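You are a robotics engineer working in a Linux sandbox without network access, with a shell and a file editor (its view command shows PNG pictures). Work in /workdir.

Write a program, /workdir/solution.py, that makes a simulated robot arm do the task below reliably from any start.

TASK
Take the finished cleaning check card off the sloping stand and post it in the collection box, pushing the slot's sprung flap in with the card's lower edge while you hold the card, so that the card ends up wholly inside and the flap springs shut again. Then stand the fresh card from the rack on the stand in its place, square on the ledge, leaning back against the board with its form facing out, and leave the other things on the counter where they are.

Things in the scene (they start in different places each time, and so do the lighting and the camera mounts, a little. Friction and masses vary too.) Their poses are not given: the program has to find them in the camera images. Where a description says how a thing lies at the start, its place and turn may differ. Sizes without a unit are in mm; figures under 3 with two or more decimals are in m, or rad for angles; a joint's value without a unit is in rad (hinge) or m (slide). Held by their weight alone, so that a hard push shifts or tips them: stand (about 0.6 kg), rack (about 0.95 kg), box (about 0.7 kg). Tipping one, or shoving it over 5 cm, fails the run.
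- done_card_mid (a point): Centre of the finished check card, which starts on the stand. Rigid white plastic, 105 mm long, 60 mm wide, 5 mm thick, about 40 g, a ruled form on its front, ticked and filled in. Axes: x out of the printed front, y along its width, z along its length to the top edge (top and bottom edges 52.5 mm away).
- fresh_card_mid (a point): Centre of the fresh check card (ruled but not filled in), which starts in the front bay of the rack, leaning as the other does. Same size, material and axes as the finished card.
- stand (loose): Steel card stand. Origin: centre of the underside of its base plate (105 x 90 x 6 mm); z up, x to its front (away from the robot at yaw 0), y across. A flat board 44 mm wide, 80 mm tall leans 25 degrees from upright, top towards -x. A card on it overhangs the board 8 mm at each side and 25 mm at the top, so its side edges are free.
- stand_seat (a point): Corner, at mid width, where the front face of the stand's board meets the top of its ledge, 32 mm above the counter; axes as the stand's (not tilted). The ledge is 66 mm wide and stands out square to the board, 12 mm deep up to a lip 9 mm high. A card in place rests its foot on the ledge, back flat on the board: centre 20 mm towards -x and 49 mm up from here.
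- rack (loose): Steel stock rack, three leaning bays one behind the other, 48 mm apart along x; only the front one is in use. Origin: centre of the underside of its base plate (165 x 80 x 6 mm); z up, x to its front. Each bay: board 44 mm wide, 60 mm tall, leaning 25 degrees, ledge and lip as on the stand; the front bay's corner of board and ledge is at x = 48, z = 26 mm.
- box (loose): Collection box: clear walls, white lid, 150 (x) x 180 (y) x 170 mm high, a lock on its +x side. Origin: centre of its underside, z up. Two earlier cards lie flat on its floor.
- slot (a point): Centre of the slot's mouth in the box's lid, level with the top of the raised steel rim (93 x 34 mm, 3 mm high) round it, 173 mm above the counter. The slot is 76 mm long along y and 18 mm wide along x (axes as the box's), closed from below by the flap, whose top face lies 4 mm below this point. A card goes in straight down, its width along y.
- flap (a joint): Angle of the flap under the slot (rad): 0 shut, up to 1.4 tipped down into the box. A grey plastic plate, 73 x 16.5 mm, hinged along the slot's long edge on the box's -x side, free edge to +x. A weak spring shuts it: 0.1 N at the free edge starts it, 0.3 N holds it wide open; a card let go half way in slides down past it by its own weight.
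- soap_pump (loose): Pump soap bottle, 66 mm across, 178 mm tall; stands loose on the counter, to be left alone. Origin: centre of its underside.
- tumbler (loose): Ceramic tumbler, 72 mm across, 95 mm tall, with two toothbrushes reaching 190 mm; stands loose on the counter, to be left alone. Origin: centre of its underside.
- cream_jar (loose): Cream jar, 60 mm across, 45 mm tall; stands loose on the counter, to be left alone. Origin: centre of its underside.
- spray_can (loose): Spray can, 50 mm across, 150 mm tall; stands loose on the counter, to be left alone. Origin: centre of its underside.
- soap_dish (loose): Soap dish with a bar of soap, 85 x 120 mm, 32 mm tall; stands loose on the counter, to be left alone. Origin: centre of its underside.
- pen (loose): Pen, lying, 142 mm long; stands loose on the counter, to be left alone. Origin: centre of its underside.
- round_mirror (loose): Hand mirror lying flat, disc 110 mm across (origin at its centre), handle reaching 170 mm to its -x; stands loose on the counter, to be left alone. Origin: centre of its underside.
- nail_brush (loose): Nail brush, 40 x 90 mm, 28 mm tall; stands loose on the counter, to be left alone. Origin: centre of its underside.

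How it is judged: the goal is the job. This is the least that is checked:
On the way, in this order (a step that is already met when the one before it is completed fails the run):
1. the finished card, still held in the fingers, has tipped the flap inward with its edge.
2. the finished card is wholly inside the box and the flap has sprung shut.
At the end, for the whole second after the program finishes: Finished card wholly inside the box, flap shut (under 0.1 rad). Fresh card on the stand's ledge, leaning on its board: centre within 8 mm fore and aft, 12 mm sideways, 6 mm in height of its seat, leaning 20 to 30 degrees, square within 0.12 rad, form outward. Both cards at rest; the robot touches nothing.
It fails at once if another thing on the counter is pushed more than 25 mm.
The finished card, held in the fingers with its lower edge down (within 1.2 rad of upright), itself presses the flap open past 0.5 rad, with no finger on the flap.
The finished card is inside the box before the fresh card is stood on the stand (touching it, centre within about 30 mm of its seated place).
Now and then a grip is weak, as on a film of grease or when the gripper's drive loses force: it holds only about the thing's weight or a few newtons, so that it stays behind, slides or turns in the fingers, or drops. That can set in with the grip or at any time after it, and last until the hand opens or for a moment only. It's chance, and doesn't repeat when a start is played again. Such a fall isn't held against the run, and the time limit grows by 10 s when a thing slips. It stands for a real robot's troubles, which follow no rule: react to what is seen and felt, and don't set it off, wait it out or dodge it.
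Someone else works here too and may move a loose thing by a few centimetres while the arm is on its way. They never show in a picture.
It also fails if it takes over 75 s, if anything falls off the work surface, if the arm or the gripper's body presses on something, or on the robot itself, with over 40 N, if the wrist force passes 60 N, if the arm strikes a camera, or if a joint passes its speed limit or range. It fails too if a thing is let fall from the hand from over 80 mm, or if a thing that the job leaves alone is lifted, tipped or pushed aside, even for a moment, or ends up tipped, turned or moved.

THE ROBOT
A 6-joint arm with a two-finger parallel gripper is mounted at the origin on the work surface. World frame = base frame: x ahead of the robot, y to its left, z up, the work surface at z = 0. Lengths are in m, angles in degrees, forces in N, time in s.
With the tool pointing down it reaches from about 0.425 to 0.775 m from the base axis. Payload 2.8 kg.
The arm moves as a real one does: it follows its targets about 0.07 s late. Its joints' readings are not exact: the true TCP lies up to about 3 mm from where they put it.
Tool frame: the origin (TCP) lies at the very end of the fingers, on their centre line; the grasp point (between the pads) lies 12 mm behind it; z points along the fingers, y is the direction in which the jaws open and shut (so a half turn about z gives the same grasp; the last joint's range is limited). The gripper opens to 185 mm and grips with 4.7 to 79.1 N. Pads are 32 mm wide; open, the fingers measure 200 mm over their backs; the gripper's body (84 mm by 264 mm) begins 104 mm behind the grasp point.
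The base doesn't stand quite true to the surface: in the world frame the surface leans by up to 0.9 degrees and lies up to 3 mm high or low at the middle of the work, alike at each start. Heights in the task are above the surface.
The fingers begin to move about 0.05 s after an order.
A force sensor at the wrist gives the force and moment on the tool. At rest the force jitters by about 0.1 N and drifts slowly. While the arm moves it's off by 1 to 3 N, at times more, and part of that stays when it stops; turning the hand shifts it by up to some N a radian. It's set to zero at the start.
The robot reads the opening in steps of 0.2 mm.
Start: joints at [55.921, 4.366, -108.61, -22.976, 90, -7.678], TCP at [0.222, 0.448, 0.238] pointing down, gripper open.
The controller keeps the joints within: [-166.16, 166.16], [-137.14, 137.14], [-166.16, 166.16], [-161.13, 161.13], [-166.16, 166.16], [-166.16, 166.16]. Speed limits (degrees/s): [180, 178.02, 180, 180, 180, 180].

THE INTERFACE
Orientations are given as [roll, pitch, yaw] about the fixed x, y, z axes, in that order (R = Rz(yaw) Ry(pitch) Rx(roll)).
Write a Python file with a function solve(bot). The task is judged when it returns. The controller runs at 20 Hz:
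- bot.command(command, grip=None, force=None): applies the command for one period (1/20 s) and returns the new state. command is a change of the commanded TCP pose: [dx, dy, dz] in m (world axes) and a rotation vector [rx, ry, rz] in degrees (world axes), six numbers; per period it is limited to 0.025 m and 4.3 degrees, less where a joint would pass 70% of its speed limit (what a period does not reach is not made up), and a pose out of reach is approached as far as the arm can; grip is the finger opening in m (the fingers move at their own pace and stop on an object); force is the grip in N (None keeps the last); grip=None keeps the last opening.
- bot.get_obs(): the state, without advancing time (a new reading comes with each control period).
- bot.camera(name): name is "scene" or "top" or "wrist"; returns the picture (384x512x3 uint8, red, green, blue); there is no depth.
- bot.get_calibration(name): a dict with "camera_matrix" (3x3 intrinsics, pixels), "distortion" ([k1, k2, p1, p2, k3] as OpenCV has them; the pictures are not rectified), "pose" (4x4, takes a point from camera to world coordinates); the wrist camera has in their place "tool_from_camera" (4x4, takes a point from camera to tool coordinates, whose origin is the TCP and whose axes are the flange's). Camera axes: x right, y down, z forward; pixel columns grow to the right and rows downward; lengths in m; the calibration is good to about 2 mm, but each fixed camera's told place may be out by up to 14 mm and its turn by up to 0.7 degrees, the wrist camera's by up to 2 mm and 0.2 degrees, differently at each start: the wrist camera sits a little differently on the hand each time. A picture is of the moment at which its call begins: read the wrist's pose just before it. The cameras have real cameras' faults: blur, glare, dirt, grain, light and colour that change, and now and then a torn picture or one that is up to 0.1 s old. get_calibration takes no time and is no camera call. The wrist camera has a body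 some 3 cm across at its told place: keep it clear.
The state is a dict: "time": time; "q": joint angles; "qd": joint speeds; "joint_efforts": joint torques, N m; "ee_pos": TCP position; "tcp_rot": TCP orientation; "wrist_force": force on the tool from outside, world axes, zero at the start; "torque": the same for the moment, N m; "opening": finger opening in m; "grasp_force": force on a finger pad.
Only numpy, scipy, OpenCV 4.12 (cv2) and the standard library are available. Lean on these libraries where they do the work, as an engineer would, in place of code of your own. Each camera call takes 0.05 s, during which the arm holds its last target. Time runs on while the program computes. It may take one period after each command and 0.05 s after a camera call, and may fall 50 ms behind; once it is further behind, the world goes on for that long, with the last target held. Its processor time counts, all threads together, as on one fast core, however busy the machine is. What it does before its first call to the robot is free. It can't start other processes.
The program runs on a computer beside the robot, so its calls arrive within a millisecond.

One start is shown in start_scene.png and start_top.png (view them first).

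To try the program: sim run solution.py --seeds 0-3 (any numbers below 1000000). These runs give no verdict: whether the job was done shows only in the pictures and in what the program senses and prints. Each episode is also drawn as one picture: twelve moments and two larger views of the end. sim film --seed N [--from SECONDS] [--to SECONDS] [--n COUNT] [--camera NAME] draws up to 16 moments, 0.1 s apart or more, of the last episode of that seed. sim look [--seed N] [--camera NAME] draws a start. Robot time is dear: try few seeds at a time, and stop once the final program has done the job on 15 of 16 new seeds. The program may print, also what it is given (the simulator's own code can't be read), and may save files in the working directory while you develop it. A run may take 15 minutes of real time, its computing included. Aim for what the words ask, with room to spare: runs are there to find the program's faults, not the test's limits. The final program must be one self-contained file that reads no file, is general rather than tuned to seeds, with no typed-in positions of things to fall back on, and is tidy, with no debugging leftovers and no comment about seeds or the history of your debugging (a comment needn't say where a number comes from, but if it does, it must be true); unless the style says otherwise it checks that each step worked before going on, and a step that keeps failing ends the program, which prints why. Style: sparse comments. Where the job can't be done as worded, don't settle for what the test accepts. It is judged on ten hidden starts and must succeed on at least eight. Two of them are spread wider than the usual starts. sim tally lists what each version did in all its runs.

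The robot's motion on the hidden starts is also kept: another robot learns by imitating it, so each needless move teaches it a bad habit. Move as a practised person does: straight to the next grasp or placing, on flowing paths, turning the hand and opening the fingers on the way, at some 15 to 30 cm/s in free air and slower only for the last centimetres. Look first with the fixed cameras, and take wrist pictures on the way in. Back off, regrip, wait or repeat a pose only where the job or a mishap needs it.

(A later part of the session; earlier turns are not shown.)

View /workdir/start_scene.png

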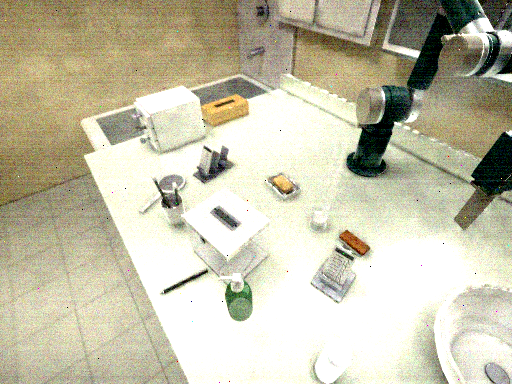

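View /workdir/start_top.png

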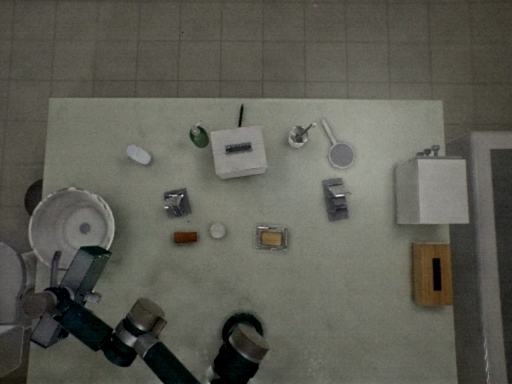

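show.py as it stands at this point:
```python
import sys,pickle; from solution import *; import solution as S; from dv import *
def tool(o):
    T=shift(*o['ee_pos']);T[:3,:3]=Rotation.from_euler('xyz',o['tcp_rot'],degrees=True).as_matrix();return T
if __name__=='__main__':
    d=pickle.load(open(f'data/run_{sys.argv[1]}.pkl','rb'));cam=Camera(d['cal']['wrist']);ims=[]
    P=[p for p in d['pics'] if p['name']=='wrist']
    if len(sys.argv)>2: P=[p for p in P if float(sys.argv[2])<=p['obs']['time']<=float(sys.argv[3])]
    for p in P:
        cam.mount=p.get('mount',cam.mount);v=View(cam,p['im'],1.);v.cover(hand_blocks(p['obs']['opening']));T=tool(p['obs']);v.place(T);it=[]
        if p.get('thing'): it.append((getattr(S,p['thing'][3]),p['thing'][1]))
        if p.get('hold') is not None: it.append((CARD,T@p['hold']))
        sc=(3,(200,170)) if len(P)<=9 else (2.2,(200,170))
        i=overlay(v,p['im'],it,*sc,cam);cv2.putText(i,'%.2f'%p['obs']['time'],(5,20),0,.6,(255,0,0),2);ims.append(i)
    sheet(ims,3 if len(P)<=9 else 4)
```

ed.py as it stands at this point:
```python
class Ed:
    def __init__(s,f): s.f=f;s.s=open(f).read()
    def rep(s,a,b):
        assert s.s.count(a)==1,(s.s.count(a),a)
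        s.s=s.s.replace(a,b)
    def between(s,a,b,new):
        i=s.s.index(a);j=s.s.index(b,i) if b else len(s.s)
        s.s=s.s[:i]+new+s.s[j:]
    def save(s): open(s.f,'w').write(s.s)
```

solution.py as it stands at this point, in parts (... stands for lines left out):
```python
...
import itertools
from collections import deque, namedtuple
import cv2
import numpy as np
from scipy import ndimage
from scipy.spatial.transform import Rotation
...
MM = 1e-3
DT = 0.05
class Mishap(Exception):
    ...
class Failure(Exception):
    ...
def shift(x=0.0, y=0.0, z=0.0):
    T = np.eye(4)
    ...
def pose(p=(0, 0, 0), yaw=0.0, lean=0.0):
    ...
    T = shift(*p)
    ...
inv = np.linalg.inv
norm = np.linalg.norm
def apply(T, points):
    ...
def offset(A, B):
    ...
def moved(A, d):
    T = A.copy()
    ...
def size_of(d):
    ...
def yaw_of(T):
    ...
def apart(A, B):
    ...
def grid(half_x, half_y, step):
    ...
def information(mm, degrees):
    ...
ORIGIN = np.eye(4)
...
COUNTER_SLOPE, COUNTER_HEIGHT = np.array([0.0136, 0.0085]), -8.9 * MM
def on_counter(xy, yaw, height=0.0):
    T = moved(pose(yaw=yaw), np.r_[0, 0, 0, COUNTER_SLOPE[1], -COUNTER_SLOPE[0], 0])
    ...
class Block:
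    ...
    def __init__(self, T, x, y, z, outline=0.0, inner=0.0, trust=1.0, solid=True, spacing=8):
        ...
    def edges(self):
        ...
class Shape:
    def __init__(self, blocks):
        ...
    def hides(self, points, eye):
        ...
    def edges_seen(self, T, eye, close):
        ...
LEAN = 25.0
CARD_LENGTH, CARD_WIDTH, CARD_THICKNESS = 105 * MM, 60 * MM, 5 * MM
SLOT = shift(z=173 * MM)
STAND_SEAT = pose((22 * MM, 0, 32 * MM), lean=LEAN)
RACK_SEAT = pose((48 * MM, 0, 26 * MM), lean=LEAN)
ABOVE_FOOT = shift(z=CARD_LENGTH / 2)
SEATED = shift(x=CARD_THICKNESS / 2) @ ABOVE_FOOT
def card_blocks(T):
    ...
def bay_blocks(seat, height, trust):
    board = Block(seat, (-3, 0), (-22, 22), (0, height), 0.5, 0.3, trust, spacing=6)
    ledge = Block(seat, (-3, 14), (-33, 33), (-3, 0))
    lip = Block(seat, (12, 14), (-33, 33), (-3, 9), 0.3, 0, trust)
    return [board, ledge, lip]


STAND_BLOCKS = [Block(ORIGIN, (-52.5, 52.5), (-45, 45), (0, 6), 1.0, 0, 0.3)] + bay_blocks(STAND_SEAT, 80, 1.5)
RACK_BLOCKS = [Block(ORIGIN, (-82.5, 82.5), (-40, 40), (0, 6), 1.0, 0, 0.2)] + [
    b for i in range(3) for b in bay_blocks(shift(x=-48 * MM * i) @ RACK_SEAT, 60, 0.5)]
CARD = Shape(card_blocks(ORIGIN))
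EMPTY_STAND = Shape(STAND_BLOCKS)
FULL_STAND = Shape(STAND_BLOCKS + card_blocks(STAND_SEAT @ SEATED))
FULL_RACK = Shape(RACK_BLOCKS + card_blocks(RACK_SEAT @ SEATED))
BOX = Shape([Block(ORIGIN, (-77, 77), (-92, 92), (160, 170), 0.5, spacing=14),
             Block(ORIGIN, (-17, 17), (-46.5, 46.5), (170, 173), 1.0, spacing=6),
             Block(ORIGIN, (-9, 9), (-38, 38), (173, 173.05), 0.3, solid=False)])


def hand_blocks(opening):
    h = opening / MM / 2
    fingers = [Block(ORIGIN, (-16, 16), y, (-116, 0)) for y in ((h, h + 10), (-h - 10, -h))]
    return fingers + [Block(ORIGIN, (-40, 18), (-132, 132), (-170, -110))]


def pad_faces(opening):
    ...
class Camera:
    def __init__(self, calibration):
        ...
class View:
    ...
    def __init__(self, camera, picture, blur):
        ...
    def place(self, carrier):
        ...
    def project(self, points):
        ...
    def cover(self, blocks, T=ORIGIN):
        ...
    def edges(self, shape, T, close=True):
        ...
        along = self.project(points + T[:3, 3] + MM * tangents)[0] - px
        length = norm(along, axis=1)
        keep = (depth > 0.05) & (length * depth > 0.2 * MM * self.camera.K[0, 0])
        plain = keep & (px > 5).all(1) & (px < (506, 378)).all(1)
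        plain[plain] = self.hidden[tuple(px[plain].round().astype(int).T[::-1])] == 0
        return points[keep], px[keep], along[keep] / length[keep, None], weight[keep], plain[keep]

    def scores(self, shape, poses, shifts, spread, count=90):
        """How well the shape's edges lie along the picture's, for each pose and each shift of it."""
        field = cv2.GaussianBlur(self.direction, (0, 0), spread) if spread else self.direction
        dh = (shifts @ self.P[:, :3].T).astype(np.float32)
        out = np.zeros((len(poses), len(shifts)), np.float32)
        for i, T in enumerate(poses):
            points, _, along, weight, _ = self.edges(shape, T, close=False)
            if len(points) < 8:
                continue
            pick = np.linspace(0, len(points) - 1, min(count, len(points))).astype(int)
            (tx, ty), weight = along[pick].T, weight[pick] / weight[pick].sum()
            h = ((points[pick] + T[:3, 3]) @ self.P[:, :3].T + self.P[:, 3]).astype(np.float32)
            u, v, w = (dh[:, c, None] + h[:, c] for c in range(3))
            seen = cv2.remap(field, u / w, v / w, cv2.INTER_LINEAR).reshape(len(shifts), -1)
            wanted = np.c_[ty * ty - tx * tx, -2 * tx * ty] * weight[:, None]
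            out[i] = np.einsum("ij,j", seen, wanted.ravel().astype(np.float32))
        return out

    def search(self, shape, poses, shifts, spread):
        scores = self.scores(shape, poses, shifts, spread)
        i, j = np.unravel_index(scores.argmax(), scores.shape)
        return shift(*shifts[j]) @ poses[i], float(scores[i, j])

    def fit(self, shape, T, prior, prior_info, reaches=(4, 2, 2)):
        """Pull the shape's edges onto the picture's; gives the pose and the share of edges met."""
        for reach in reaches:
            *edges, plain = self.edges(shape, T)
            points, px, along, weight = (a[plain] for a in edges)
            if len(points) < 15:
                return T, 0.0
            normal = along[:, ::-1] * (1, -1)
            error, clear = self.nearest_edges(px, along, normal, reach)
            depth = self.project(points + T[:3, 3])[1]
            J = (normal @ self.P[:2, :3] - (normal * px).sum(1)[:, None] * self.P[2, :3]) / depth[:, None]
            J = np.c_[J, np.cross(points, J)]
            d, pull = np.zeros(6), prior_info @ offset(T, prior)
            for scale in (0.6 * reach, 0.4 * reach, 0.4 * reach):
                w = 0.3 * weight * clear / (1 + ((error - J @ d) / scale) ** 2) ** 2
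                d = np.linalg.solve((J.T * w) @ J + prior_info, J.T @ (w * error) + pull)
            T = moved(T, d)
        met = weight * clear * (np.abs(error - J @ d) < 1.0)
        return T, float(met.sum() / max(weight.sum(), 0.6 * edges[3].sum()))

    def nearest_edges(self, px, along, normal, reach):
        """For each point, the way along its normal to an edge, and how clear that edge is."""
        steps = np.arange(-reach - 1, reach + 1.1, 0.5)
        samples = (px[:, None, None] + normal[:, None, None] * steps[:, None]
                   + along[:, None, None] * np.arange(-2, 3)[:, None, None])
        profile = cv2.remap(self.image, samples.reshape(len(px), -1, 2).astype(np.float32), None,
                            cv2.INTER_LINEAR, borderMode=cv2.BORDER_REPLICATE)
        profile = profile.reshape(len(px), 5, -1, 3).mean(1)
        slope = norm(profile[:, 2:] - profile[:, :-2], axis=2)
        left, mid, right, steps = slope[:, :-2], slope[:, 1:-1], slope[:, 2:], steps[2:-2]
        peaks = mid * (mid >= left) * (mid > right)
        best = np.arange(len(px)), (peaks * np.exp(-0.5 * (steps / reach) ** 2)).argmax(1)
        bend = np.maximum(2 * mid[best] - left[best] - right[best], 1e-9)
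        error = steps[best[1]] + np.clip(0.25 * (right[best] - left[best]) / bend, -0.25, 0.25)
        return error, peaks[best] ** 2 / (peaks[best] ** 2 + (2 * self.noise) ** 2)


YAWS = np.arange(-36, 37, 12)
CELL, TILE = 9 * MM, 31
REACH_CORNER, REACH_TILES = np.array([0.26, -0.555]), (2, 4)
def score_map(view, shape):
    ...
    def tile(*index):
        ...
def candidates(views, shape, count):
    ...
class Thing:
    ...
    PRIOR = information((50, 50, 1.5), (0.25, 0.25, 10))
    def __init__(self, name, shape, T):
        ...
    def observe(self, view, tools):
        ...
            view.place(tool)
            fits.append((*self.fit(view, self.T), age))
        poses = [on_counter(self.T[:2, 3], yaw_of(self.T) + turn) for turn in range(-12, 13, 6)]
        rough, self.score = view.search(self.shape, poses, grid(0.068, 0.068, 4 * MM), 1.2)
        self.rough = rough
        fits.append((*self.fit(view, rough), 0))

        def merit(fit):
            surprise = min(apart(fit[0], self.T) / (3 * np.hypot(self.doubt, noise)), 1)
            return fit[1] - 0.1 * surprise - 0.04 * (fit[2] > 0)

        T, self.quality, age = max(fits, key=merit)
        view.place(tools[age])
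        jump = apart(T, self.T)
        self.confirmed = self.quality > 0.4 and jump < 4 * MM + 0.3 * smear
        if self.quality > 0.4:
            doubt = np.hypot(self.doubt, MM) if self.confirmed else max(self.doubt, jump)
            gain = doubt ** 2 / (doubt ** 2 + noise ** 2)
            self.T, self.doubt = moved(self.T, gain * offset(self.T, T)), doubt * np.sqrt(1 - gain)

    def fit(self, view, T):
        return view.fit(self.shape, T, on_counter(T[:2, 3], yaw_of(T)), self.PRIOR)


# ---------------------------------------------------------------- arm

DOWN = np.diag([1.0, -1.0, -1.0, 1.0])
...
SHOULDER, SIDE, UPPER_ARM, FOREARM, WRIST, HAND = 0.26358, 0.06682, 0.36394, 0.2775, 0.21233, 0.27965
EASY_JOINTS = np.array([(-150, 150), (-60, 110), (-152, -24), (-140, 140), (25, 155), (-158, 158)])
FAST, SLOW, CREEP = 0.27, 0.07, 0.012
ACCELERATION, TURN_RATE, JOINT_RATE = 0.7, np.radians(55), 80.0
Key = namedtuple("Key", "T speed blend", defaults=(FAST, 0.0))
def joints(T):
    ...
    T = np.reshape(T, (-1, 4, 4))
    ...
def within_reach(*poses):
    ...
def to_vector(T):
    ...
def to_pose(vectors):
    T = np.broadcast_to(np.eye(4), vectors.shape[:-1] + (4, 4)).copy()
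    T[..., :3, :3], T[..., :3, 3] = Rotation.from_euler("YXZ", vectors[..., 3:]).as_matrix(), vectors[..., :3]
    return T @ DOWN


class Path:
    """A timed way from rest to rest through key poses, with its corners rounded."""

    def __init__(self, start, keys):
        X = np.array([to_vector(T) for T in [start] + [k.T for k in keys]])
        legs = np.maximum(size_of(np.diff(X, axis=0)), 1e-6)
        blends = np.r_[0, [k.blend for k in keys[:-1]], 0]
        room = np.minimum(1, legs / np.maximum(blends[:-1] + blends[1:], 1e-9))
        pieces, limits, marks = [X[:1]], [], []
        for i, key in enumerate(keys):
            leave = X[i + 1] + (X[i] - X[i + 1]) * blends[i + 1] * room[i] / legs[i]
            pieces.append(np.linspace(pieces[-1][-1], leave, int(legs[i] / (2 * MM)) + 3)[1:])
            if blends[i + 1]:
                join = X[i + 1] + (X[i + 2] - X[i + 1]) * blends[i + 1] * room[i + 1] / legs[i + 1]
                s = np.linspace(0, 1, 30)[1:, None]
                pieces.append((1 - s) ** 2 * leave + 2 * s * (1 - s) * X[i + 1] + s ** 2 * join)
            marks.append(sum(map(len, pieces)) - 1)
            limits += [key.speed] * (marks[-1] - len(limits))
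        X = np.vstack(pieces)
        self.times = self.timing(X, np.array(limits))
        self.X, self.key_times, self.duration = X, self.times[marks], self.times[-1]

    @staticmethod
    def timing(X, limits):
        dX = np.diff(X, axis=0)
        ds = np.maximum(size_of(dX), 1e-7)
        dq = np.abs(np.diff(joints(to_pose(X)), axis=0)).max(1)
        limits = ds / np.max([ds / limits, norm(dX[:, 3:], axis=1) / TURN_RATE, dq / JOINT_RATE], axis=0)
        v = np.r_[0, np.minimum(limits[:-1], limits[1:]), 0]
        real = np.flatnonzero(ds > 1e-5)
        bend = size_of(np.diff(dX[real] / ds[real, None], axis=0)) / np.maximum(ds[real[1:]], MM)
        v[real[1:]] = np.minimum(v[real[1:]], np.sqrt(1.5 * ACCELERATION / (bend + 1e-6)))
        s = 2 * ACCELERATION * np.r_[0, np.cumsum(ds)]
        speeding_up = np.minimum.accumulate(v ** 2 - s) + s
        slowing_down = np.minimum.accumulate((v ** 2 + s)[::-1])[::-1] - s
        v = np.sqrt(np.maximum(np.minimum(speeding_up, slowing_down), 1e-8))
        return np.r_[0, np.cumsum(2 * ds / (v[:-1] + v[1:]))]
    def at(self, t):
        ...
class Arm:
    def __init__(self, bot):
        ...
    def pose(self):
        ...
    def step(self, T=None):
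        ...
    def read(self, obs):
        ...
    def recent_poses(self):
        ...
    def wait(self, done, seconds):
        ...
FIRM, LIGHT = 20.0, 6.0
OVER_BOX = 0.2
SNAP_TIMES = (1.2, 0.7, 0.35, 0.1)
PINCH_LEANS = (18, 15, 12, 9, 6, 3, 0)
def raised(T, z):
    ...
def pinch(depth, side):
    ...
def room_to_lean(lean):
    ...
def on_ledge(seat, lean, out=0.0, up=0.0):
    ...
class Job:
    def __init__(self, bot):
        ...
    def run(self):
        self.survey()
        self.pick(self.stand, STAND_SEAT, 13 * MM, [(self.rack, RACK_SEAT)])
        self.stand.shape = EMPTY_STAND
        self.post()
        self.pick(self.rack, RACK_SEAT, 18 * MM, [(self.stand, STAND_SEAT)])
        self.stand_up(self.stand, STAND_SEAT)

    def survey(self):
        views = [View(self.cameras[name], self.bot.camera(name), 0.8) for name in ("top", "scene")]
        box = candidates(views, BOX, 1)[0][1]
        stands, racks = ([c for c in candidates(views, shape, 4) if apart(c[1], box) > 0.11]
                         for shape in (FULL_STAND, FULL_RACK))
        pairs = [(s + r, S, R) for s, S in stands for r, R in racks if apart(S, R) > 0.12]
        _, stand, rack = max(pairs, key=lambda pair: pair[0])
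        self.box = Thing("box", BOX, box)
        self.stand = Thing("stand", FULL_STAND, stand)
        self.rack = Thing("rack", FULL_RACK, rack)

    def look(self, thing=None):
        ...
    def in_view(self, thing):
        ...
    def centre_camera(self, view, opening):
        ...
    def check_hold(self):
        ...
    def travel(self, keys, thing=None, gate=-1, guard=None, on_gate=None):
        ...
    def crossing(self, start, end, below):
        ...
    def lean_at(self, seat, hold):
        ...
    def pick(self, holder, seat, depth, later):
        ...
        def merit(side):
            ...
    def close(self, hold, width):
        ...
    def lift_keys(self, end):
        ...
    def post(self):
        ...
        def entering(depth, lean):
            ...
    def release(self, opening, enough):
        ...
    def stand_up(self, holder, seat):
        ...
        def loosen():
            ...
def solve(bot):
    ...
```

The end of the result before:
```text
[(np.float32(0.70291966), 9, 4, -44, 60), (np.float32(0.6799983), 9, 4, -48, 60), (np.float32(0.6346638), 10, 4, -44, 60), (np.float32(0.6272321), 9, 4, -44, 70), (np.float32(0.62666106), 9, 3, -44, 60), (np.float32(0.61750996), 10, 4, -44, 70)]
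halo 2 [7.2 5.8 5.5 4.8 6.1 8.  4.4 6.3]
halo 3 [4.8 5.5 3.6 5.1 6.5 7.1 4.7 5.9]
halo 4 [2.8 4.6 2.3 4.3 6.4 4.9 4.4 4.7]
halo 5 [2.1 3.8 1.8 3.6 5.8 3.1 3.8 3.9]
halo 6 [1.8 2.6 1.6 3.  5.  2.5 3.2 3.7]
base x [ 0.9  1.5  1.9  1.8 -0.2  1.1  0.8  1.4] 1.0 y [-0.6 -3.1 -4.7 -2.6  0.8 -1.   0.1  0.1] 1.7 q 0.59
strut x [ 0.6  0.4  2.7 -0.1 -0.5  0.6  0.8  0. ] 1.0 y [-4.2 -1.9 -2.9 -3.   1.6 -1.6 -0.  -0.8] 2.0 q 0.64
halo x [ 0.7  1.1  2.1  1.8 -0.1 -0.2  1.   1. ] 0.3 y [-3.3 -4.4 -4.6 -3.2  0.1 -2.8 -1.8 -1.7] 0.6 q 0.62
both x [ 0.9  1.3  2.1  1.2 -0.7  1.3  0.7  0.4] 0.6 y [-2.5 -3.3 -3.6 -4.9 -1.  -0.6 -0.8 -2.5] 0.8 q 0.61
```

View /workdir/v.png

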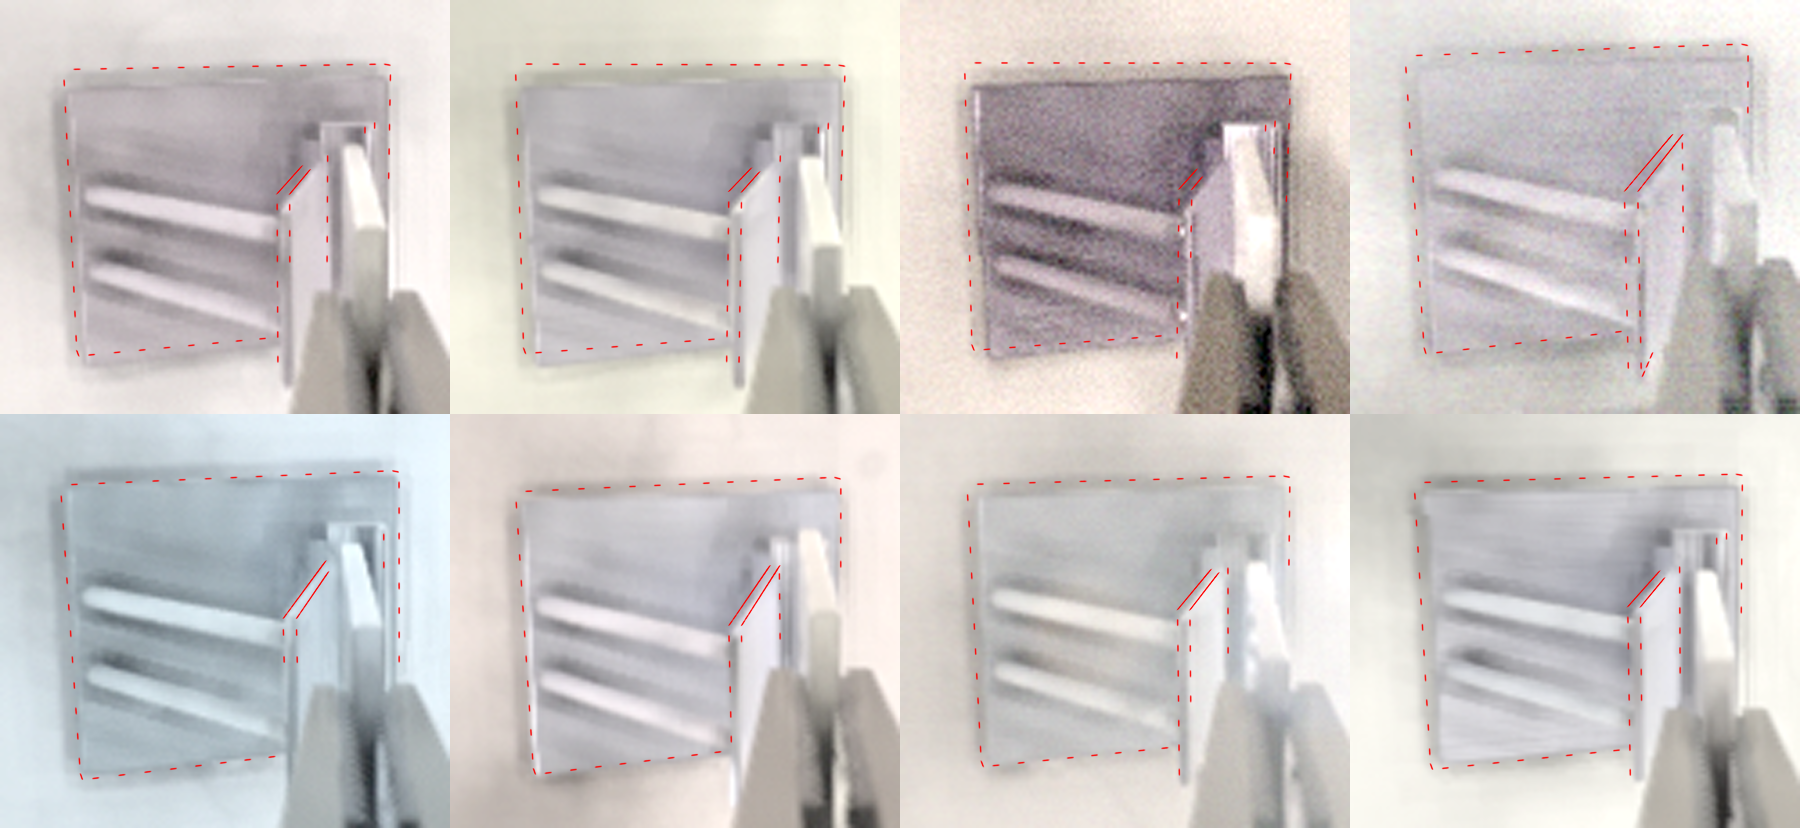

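```bash
cd /workdir; cat > t10.py <<'E'
from show import *
ims=[]
for s in range(3,11):
    d=pickle.load(open(f'data/run_{s}.pkl','rb'));cam=Camera(d['cal']['wrist'])
    for p in [q for q in d['pics'] if q.get('thing') and q['thing'][3]=='BOX'][-2:]:
        i=p['im'][70:290,160:380,::-1].astype(float);print(s,p['im'].mean().round(),np.percentile(i,[1,50,99]))
        ims.append(cv2.resize(np.clip(i*250/np.percentile(i,99),0,255).astype('u1'),None,fx=2,fy=2))
sheet(ims,4)
E
python3 t10.py
```

View /workdir/v.png

```text
3 56.0 [14. 70. 86.]
3 57.0 [20. 66. 87.]
4 104.0 [ 36. 134. 158.]
4 106.0 [ 39. 129. 159.]
5 17.0 [ 2. 25. 34.]
5 19.0 [ 3. 27. 34.]
6 108.0 [ 66. 138. 172.]
6 108.0 [ 55. 131. 165.]
7 64.0 [22. 82. 99.]
7 66.0 [ 28.  78. 103.]
8 96.0 [ 35. 115. 140.]
8 99.0 [ 41. 110. 142.]
9 103.0 [ 50. 124. 148.]
9 104.0 [ 58. 122. 147.]
10 111.0 [ 38. 139. 172.]
10 112.0 [ 44. 133. 164.]
```

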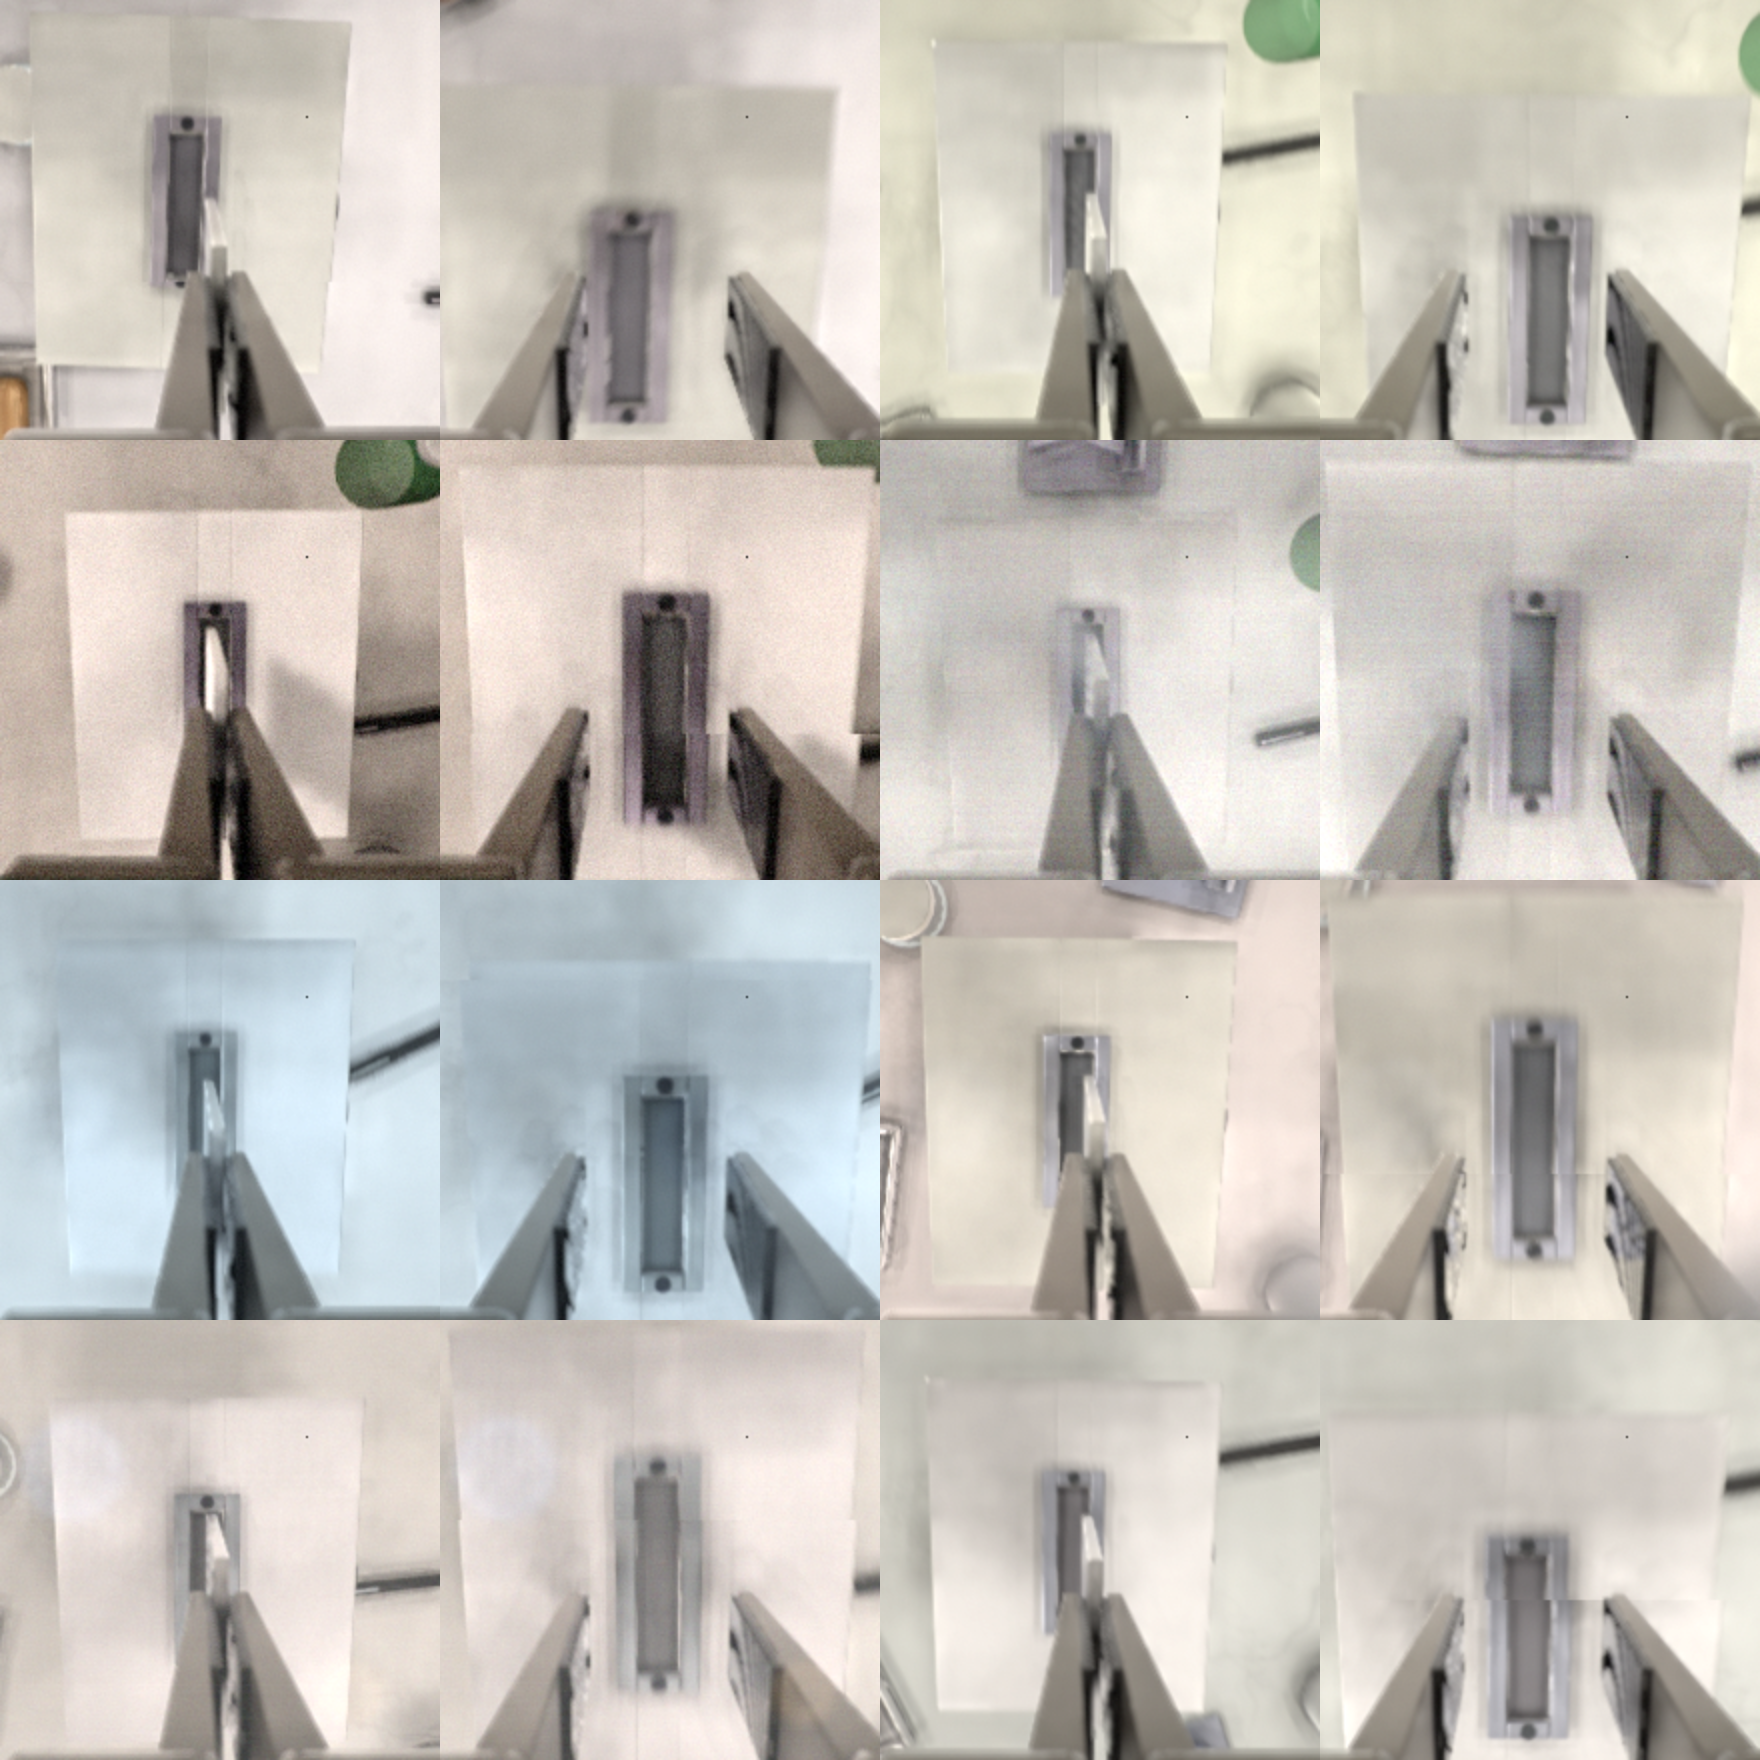

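```bash
cd /workdir; python3 - <<'E'
from ed import Ed
e=Ed('solution.py')
e.between("CARD = Shape","def hand_blocks",'''STAND_SHADOW = Block(ORIGIN, (-56.5, 56.5), (-49, 49), (0, 0.05), 0.6, 0, 0.4, solid=False)
CARD = Shape(card_blocks(ORIGIN))
EMPTY_STAND = Shape(STAND_BLOCKS + [STAND_SHADOW])
FULL_STAND = Shape(STAND_BLOCKS + card_blocks(STAND_SEAT @ SEATED))
EMPTY_RACK = Shape(RACK_BLOCKS)
FULL_RACK = Shape(RACK_BLOCKS + card_blocks(RACK_SEAT @ SEATED))
BOX = Shape([Block(ORIGIN, (-77, 77), (-92, 92), (160, 170), 0.5, spacing=14),
             Block(ORIGIN, (-17, 17), (-46.5, 46.5), (170, 173), 1.0, spacing=6),
             Block(ORIGIN, (-9, 9), (-38, 38), (173, 173.05), 0.6, solid=False, spacing=6)])


''')
e.rep("np.arange(-2, 3)[:, None, None])","np.linspace(-3, 3, 5)[:, None, None])")
e.rep("(2 * self.noise) ** 2)\n","(1.5 * self.noise) ** 2)\n")
e.save()
E
cat > t11.py <<'E'
from show import *
np.set_printoptions(precision=2,suppress=True,linewidth=220)
rng=np.random.default_rng(0)
C=[]
for s in range(1,11):
    d=pickle.load(open(f'data/run_{s}.pkl','rb'))
    for k in ('BOX','FULL_STAND','FULL_RACK','EMPTY_STAND'):
        p=[q for q in d['pics'] if q.get('thing') and q['thing'][3]==k and (k!='BOX' or q['hold'] is not None)][-1]
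        cam=Camera(d['cal']['wrist']);cam.mount=p['mount'];C.append((s,k,p,cam))
def mk(p,cam,im,b):
    v=View(cam,im,b);v.cover(hand_blocks(p['obs']['opening']))
    if p['hold'] is not None: v.cover(CARD.solids,p['hold'])
    v.place(tool(p['obs']));return v
for extra in (0,.05,.1):
  for b in (1.0,1.5):
    print('noise',extra,'blur',b)
    for K in ('BOX','FULL_STAND','FULL_RACK','EMPTY_STAND'):
        r=[]
        for s,k,p,cam in C:
            if k!=K: continue
            sh=getattr(S,k);th=Thing('x',sh,p['thing'][1]);th.observe(mk(p,cam,p['im'],1.),[tool(p['obs'])]*3);ref=th.T
            im=np.clip(p['im']+rng.normal(size=p['im'].shape)*extra*p['im'][:280].mean(),0,255).astype('u1')
            v=mk(p,cam,im,b);a=rng.uniform(0,6.3);T0=shift(.03*np.cos(a),.03*np.sin(a))@ref@pose(yaw=rng.uniform(-8,8))
            null=th.fit(v,T0)[1];th=Thing('x',sh,T0);th.observe(v,[tool(p['obs'])]*3)
            r.append((apart(th.T,ref)*1e3,th.quality,null,th.score,v.noise*100))
        r=np.array(r);print('  %-11s'%K,'err',r[:,0].round(1),'q',r[:,1],'null %.2f %.2f'%(r[:,2].mean(),r[:,2].max()),'s %.2f'%r[:,3].min(),'n %.1f-%.1f'%(r[:,4].min(),r[:,4].max()))
E
python3 t11.py
```

```text
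noise 0 blur 1.0
  BOX         err [1.6 0.1 0.2 0.  1.  0.1 0.1 1.6 0.1 0.1] q [0.68 0.88 0.7  0.7  0.86 0.49 0.57 0.67 0.64 0.67] null 0.23 0.37 s 0.15 n 0.4-1.3
  FULL_STAND  err [5.8 0.  0.1 0.4 0.3 0.1 2.6 0.4 0.3 2.1] q [0.62 0.8  0.69 0.66 0.58 0.7  0.78 0.73 0.73 0.56] null 0.32 0.42 s 0.40 n 0.4-1.1
  FULL_RACK   err [0.6 0.  0.1 0.1 0.  0.  0.  0.1 2.5 7.5] q [0.7  0.8  0.79 0.78 0.69 0.71 0.77 0.74 0.7  0.54] null 0.32 0.41 s 0.43 n 0.4-1.2
  EMPTY_STAND err [2.3 0.2 4.  0.1 0.  1.2 0.  0.3 3.  4.1] q [0.46 0.68 0.75 0.71 0.64 0.63 0.65 0.68 0.58 0.55] null 0.27 0.35 s 0.30 n 0.4-1.0
noise 0 blur 1.5
  BOX         err [1.4 0.1 2.7 2.5 0.1 0.3 0.1 4.4 0.3 0.3] q [0.7  0.86 0.55 0.44 0.76 0.47 0.58 0.65 0.55 0.62] null 0.21 0.32 s 0.21 n 0.4-1.0
  FULL_STAND  err [5.9 2.5 0.1 0.2 2.2 0.3 4.2 0.7 3.8 0.5] q [0.56 0.57 0.65 0.62 0.6  0.69 0.57 0.55 0.54 0.65] null 0.25 0.35 s 0.44 n 0.3-0.7
  FULL_RACK   err [0.2 0.1 0.7 4.6 0.1 0.1 0.1 0.2 2.5 0.5] q [0.62 0.71 0.64 0.44 0.64 0.69 0.72 0.66 0.6  0.66] null 0.26 0.37 s 0.42 n 0.4-0.9
  EMPTY_STAND err [30.   0.3  4.1  0.2  0.1  0.8  0.4  0.5  3.1  4.6] q [0.36 0.52 0.62 0.64 0.54 0.54 0.59 0.61 0.51 0.54] null 0.18 0.26 s 0.35 n 0.3-0.7
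noise 0.05 blur 1.0
  BOX         err [ 1.8  0.1  0.5  0.7  0.7  0.4  0.4  0.2 11.2  0.6] q [0.59 0.76 0.59 0.43 0.84 0.43 0.54 0.49 0.5  0.63] null 0.21 0.35 s 0.10 n 1.4-1.9
  FULL_STAND  err [0.  0.1 0.1 0.1 1.8 0.2 2.6 0.4 0.1 0.2] q [0.55 0.72 0.65 0.6  0.53 0.65 0.73 0.65 0.69 0.6 ] null 0.30 0.46 s 0.33 n 1.3-1.7
  FULL_RACK   err [0.6 0.1 0.1 0.1 0.3 0.1 0.1 0.2 2.5 0.1] q [0.69 0.75 0.72 0.7  0.67 0.68 0.73 0.69 0.63 0.69] null 0.29 0.35 s 0.32 n 1.4-1.8
  EMPTY_STAND err [4.1 0.1 4.3 0.1 0.1 1.4 0.1 0.3 1.4 5.1] q [0.53 0.61 0.6  0.66 0.6  0.54 0.57 0.64 0.46 0.55] null 0.23 0.31 s 0.19 n 1.4-1.7
noise 0.05 blur 1.5
  BOX         err [ 1.9  0.   0.6  0.   0.1 30.   0.1  1.6  0.2  0.7] q [0.67 0.76 0.54 0.56 0.75 0.37 0.56 0.55 0.54 0.58] null 0.19 0.50 s 0.12 n 0.8-1.3
  FULL_STAND  err [3.1 0.  0.1 0.4 1.1 0.2 2.5 1.1 0.3 2.4] q [0.41 0.64 0.62 0.62 0.52 0.66 0.48 0.45 0.63 0.47] null 0.27 0.45 s 0.37 n 0.8-1.1
  FULL_RACK   err [0.2 0.1 0.2 0.2 0.1 0.  0.1 0.3 2.4 4.2] q [0.62 0.69 0.7  0.68 0.63 0.64 0.68 0.65 0.58 0.53] null 0.25 0.31 s 0.39 n 0.8-1.3
  EMPTY_STAND err [ 1.3  2.3  4.4  0.2  0.3  0.3  0.6  0.7 30.   5.1] q [0.56 0.44 0.55 0.61 0.53 0.51 0.52 0.56 0.39 0.52] null 0.19 0.26 s 0.26 n 0.8-1.0
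noise 0.1 blur 1.0
  BOX         err [ 0.2  0.1  0.3 10.1  0.1 30.   0.2  0.8 30.  30. ] q [0.61 0.59 0.52 0.41 0.76 0.31 0.43 0.43 0.31 0.38] null 0.16 0.36 s 0.07 n 2.6-3.0
  FULL_STAND  err [ 3.1  0.6  0.2 30.   0.4  0.1  2.5  0.7  0.4  0.2] q [0.51 0.6  0.57 0.38 0.53 0.59 0.64 0.49 0.62 0.57] null 0.25 0.45 s 0.18 n 2.5-2.8
  FULL_RACK   err [0.1 4.2 0.1 0.5 0.2 0.1 0.  0.4 0.  2.9] q [0.68 0.5  0.67 0.58 0.59 0.62 0.66 0.62 0.49 0.49] null 0.27 0.34 s 0.19 n 2.5-2.9
  EMPTY_STAND err [3.5 0.4 4.1 0.1 0.1 1.1 0.1 1.5 3.2 5.1] q [0.52 0.45 0.59 0.58 0.56 0.44 0.52 0.41 0.47 0.48] null 0.21 0.29 s 0.11 n 2.5-2.7
noise 0.1 blur 1.5
  BOX         err [ 0.2  0.3  0.  30.   0.1 30.   0.1 30.   0.1  0.2] q [0.66 0.7  0.45 0.31 0.73 0.33 0.49 0.32 0.47 0.52] null 0.18 0.33 s 0.07 n 1.5-1.8
  FULL_STAND  err [ 5.   0.1  0.3  0.5  1.   0.2  2.9  0.6  0.3 30. ] q [0.42 0.62 0.59 0.52 0.56 0.6  0.47 0.53 0.58 0.4 ] null 0.24 0.36 s 0.26 n 1.5-1.7
  FULL_RACK   err [0.2 0.1 0.1 0.2 0.3 0.1 0.2 0.3 2.5 0.2] q [0.59 0.64 0.66 0.59 0.59 0.62 0.64 0.58 0.53 0.6 ] null 0.25 0.35 s 0.29 n 1.5-1.8
  EMPTY_STAND err [30.   1.2  4.1  0.2  0.1  0.4  0.8  0.6  3.3  5.1] q [0.35 0.41 0.54 0.56 0.54 0.43 0.5  0.52 0.45 0.5 ] null 0.18 0.23 s 0.17 n 1.5-1.6
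```

```bash
cd /workdir; python3 - <<'E'
from ed import Ed
e=Ed('solution.py')
e.rep('''    def scores(self, shape, poses, shifts, spread, count=90):''','''    def scores(self, shape, poses, shifts, spread, count=90, close=False):''')
e.rep("self.edges(shape, T, close=False)","self.edges(shape, T, close)")
e.rep('''    def search(self, shape, poses, shifts, spread):
        scores = self.scores(shape, poses, shifts, spread)''','''    def search(self, shape, poses, shifts, spread):
        scores = self.scores(shape, poses, shifts, spread, 90 if spread else 200, close=not spread)''')
e.rep("reaches=(4, 2, 2)","reaches=(2, 2, 2)")
e.between("        fits = []\n","        def merit(fit)",'''        fits = []
        for age in (2, 1, 0) if smear > MM else (0,):
            view.place(tools[age])
            fits.append((*self.fit(view, self.T, (0,) if age else (-2, 0, 2)), age))
        rough, self.score = view.search(self.shape, self.turned(self.T, range(-15, 16, 5)), grid(0.068, 0.068, 4 * MM), 1.2)
        fits.append((*self.fit(view, rough, (-4, -2, 0, 2, 4)), 0))

''')
e.between("    def fit(self, view, T):","# ------",'''    @staticmethod
    def turned(T, turns):
        return [on_counter(T[:2, 3], yaw_of(T) + turn) for turn in turns]

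    def fit(self, view, T, turns):
        T, _ = view.search(self.shape, self.turned(T, turns), grid(6 * MM, 6 * MM, MM), 0)
        return view.fit(self.shape, T, T, self.PRIOR)


''')
e.save()
e=Ed('t11.py');e.rep("th.fit(v,T0)[1]","th.fit(v,T0,(-2,0,2))[1]");e.rep("for b in (1.0,1.5)","for b in (1.0,)");e.save()
E
time python3 t11.py
```

```text
noise 0 blur 1.0
  BOX         err [0.  0.  0.5 0.  0.2 0.6 1.9 0.1 0.  0.7] q [0.69 0.9  0.7  0.7  0.83 0.54 0.56 0.67 0.63 0.76] null 0.25 0.47 s 0.16 n 0.4-1.3
  FULL_STAND  err [0.2 0.  0.1 0.1 0.1 0.  0.  0.  0.  0. ] q [0.73 0.8  0.71 0.67 0.61 0.68 0.79 0.75 0.74 0.66] null 0.43 0.49 s 0.40 n 0.4-1.1
  FULL_RACK   err [0.2 0.7 0.  1.8 0.  0.  0.  0.1 0.  1.1] q [0.69 0.8  0.78 0.76 0.7  0.71 0.77 0.72 0.7  0.76] null 0.39 0.50 s 0.43 n 0.4-1.2
  EMPTY_STAND err [0.  0.  0.  0.  0.  0.8 0.  0.2 0.  0.3] q [0.68 0.69 0.75 0.73 0.64 0.62 0.64 0.69 0.59 0.55] null 0.30 0.36 s 0.30 n 0.4-1.0
noise 0.05 blur 1.0
  BOX         err [0.1 0.1 0.7 0.3 1.1 0.3 2.1 0.1 0.1 0.7] q [0.62 0.81 0.6  0.57 0.77 0.45 0.54 0.54 0.58 0.63] null 0.27 0.50 s 0.11 n 1.4-1.9
  FULL_STAND  err [0.2 0.  0.  0.1 0.2 0.  0.1 0.2 0.1 0. ] q [0.64 0.72 0.64 0.6  0.55 0.65 0.72 0.66 0.68 0.61] null 0.35 0.51 s 0.34 n 1.3-1.7
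  FULL_RACK   err [0.1 0.7 0.2 0.3 0.  0.1 0.  0.1 0.1 0.7] q [0.67 0.76 0.72 0.69 0.64 0.64 0.73 0.68 0.63 0.69] null 0.35 0.46 s 0.33 n 1.4-1.8
  EMPTY_STAND err [0.1 0.1 0.  0.  0.1 0.9 0.1 0.1 0.1 0.1] q [0.65 0.61 0.66 0.63 0.6  0.57 0.59 0.62 0.53 0.53] null 0.26 0.36 s 0.22 n 1.3-1.7
noise 0.1 blur 1.0
  BOX         err [ 1.8  0.   0.8  1.   1.2 30.   2.2  2.2  8.   0.9] q [0.58 0.65 0.48 0.43 0.72 0.36 0.46 0.4  0.41 0.5 ] null 0.23 0.45 s 0.05 n 2.6-2.9
  FULL_STAND  err [0.1 0.1 0.2 0.1 1.9 0.3 0.1 0.  0.1 0.2] q [0.68 0.64 0.58 0.54 0.55 0.59 0.65 0.6  0.59 0.56] null 0.30 0.42 s 0.20 n 2.5-2.8
  FULL_RACK   err [0.1 0.6 0.2 0.2 0.2 0.1 0.2 0.3 0.1 0.7] q [0.65 0.68 0.66 0.61 0.64 0.61 0.66 0.63 0.54 0.6 ] null 0.32 0.43 s 0.24 n 2.5-2.9
  EMPTY_STAND err [0.1 0.1 0.1 0.2 0.  1.  0.1 0.1 0.  0.1] q [0.58 0.51 0.57 0.59 0.56 0.48 0.52 0.57 0.46 0.5 ] null 0.24 0.29 s 0.11 n 2.5-2.7

real	0m13.049s
user	0m13.443s
sys	0m0.148s
```

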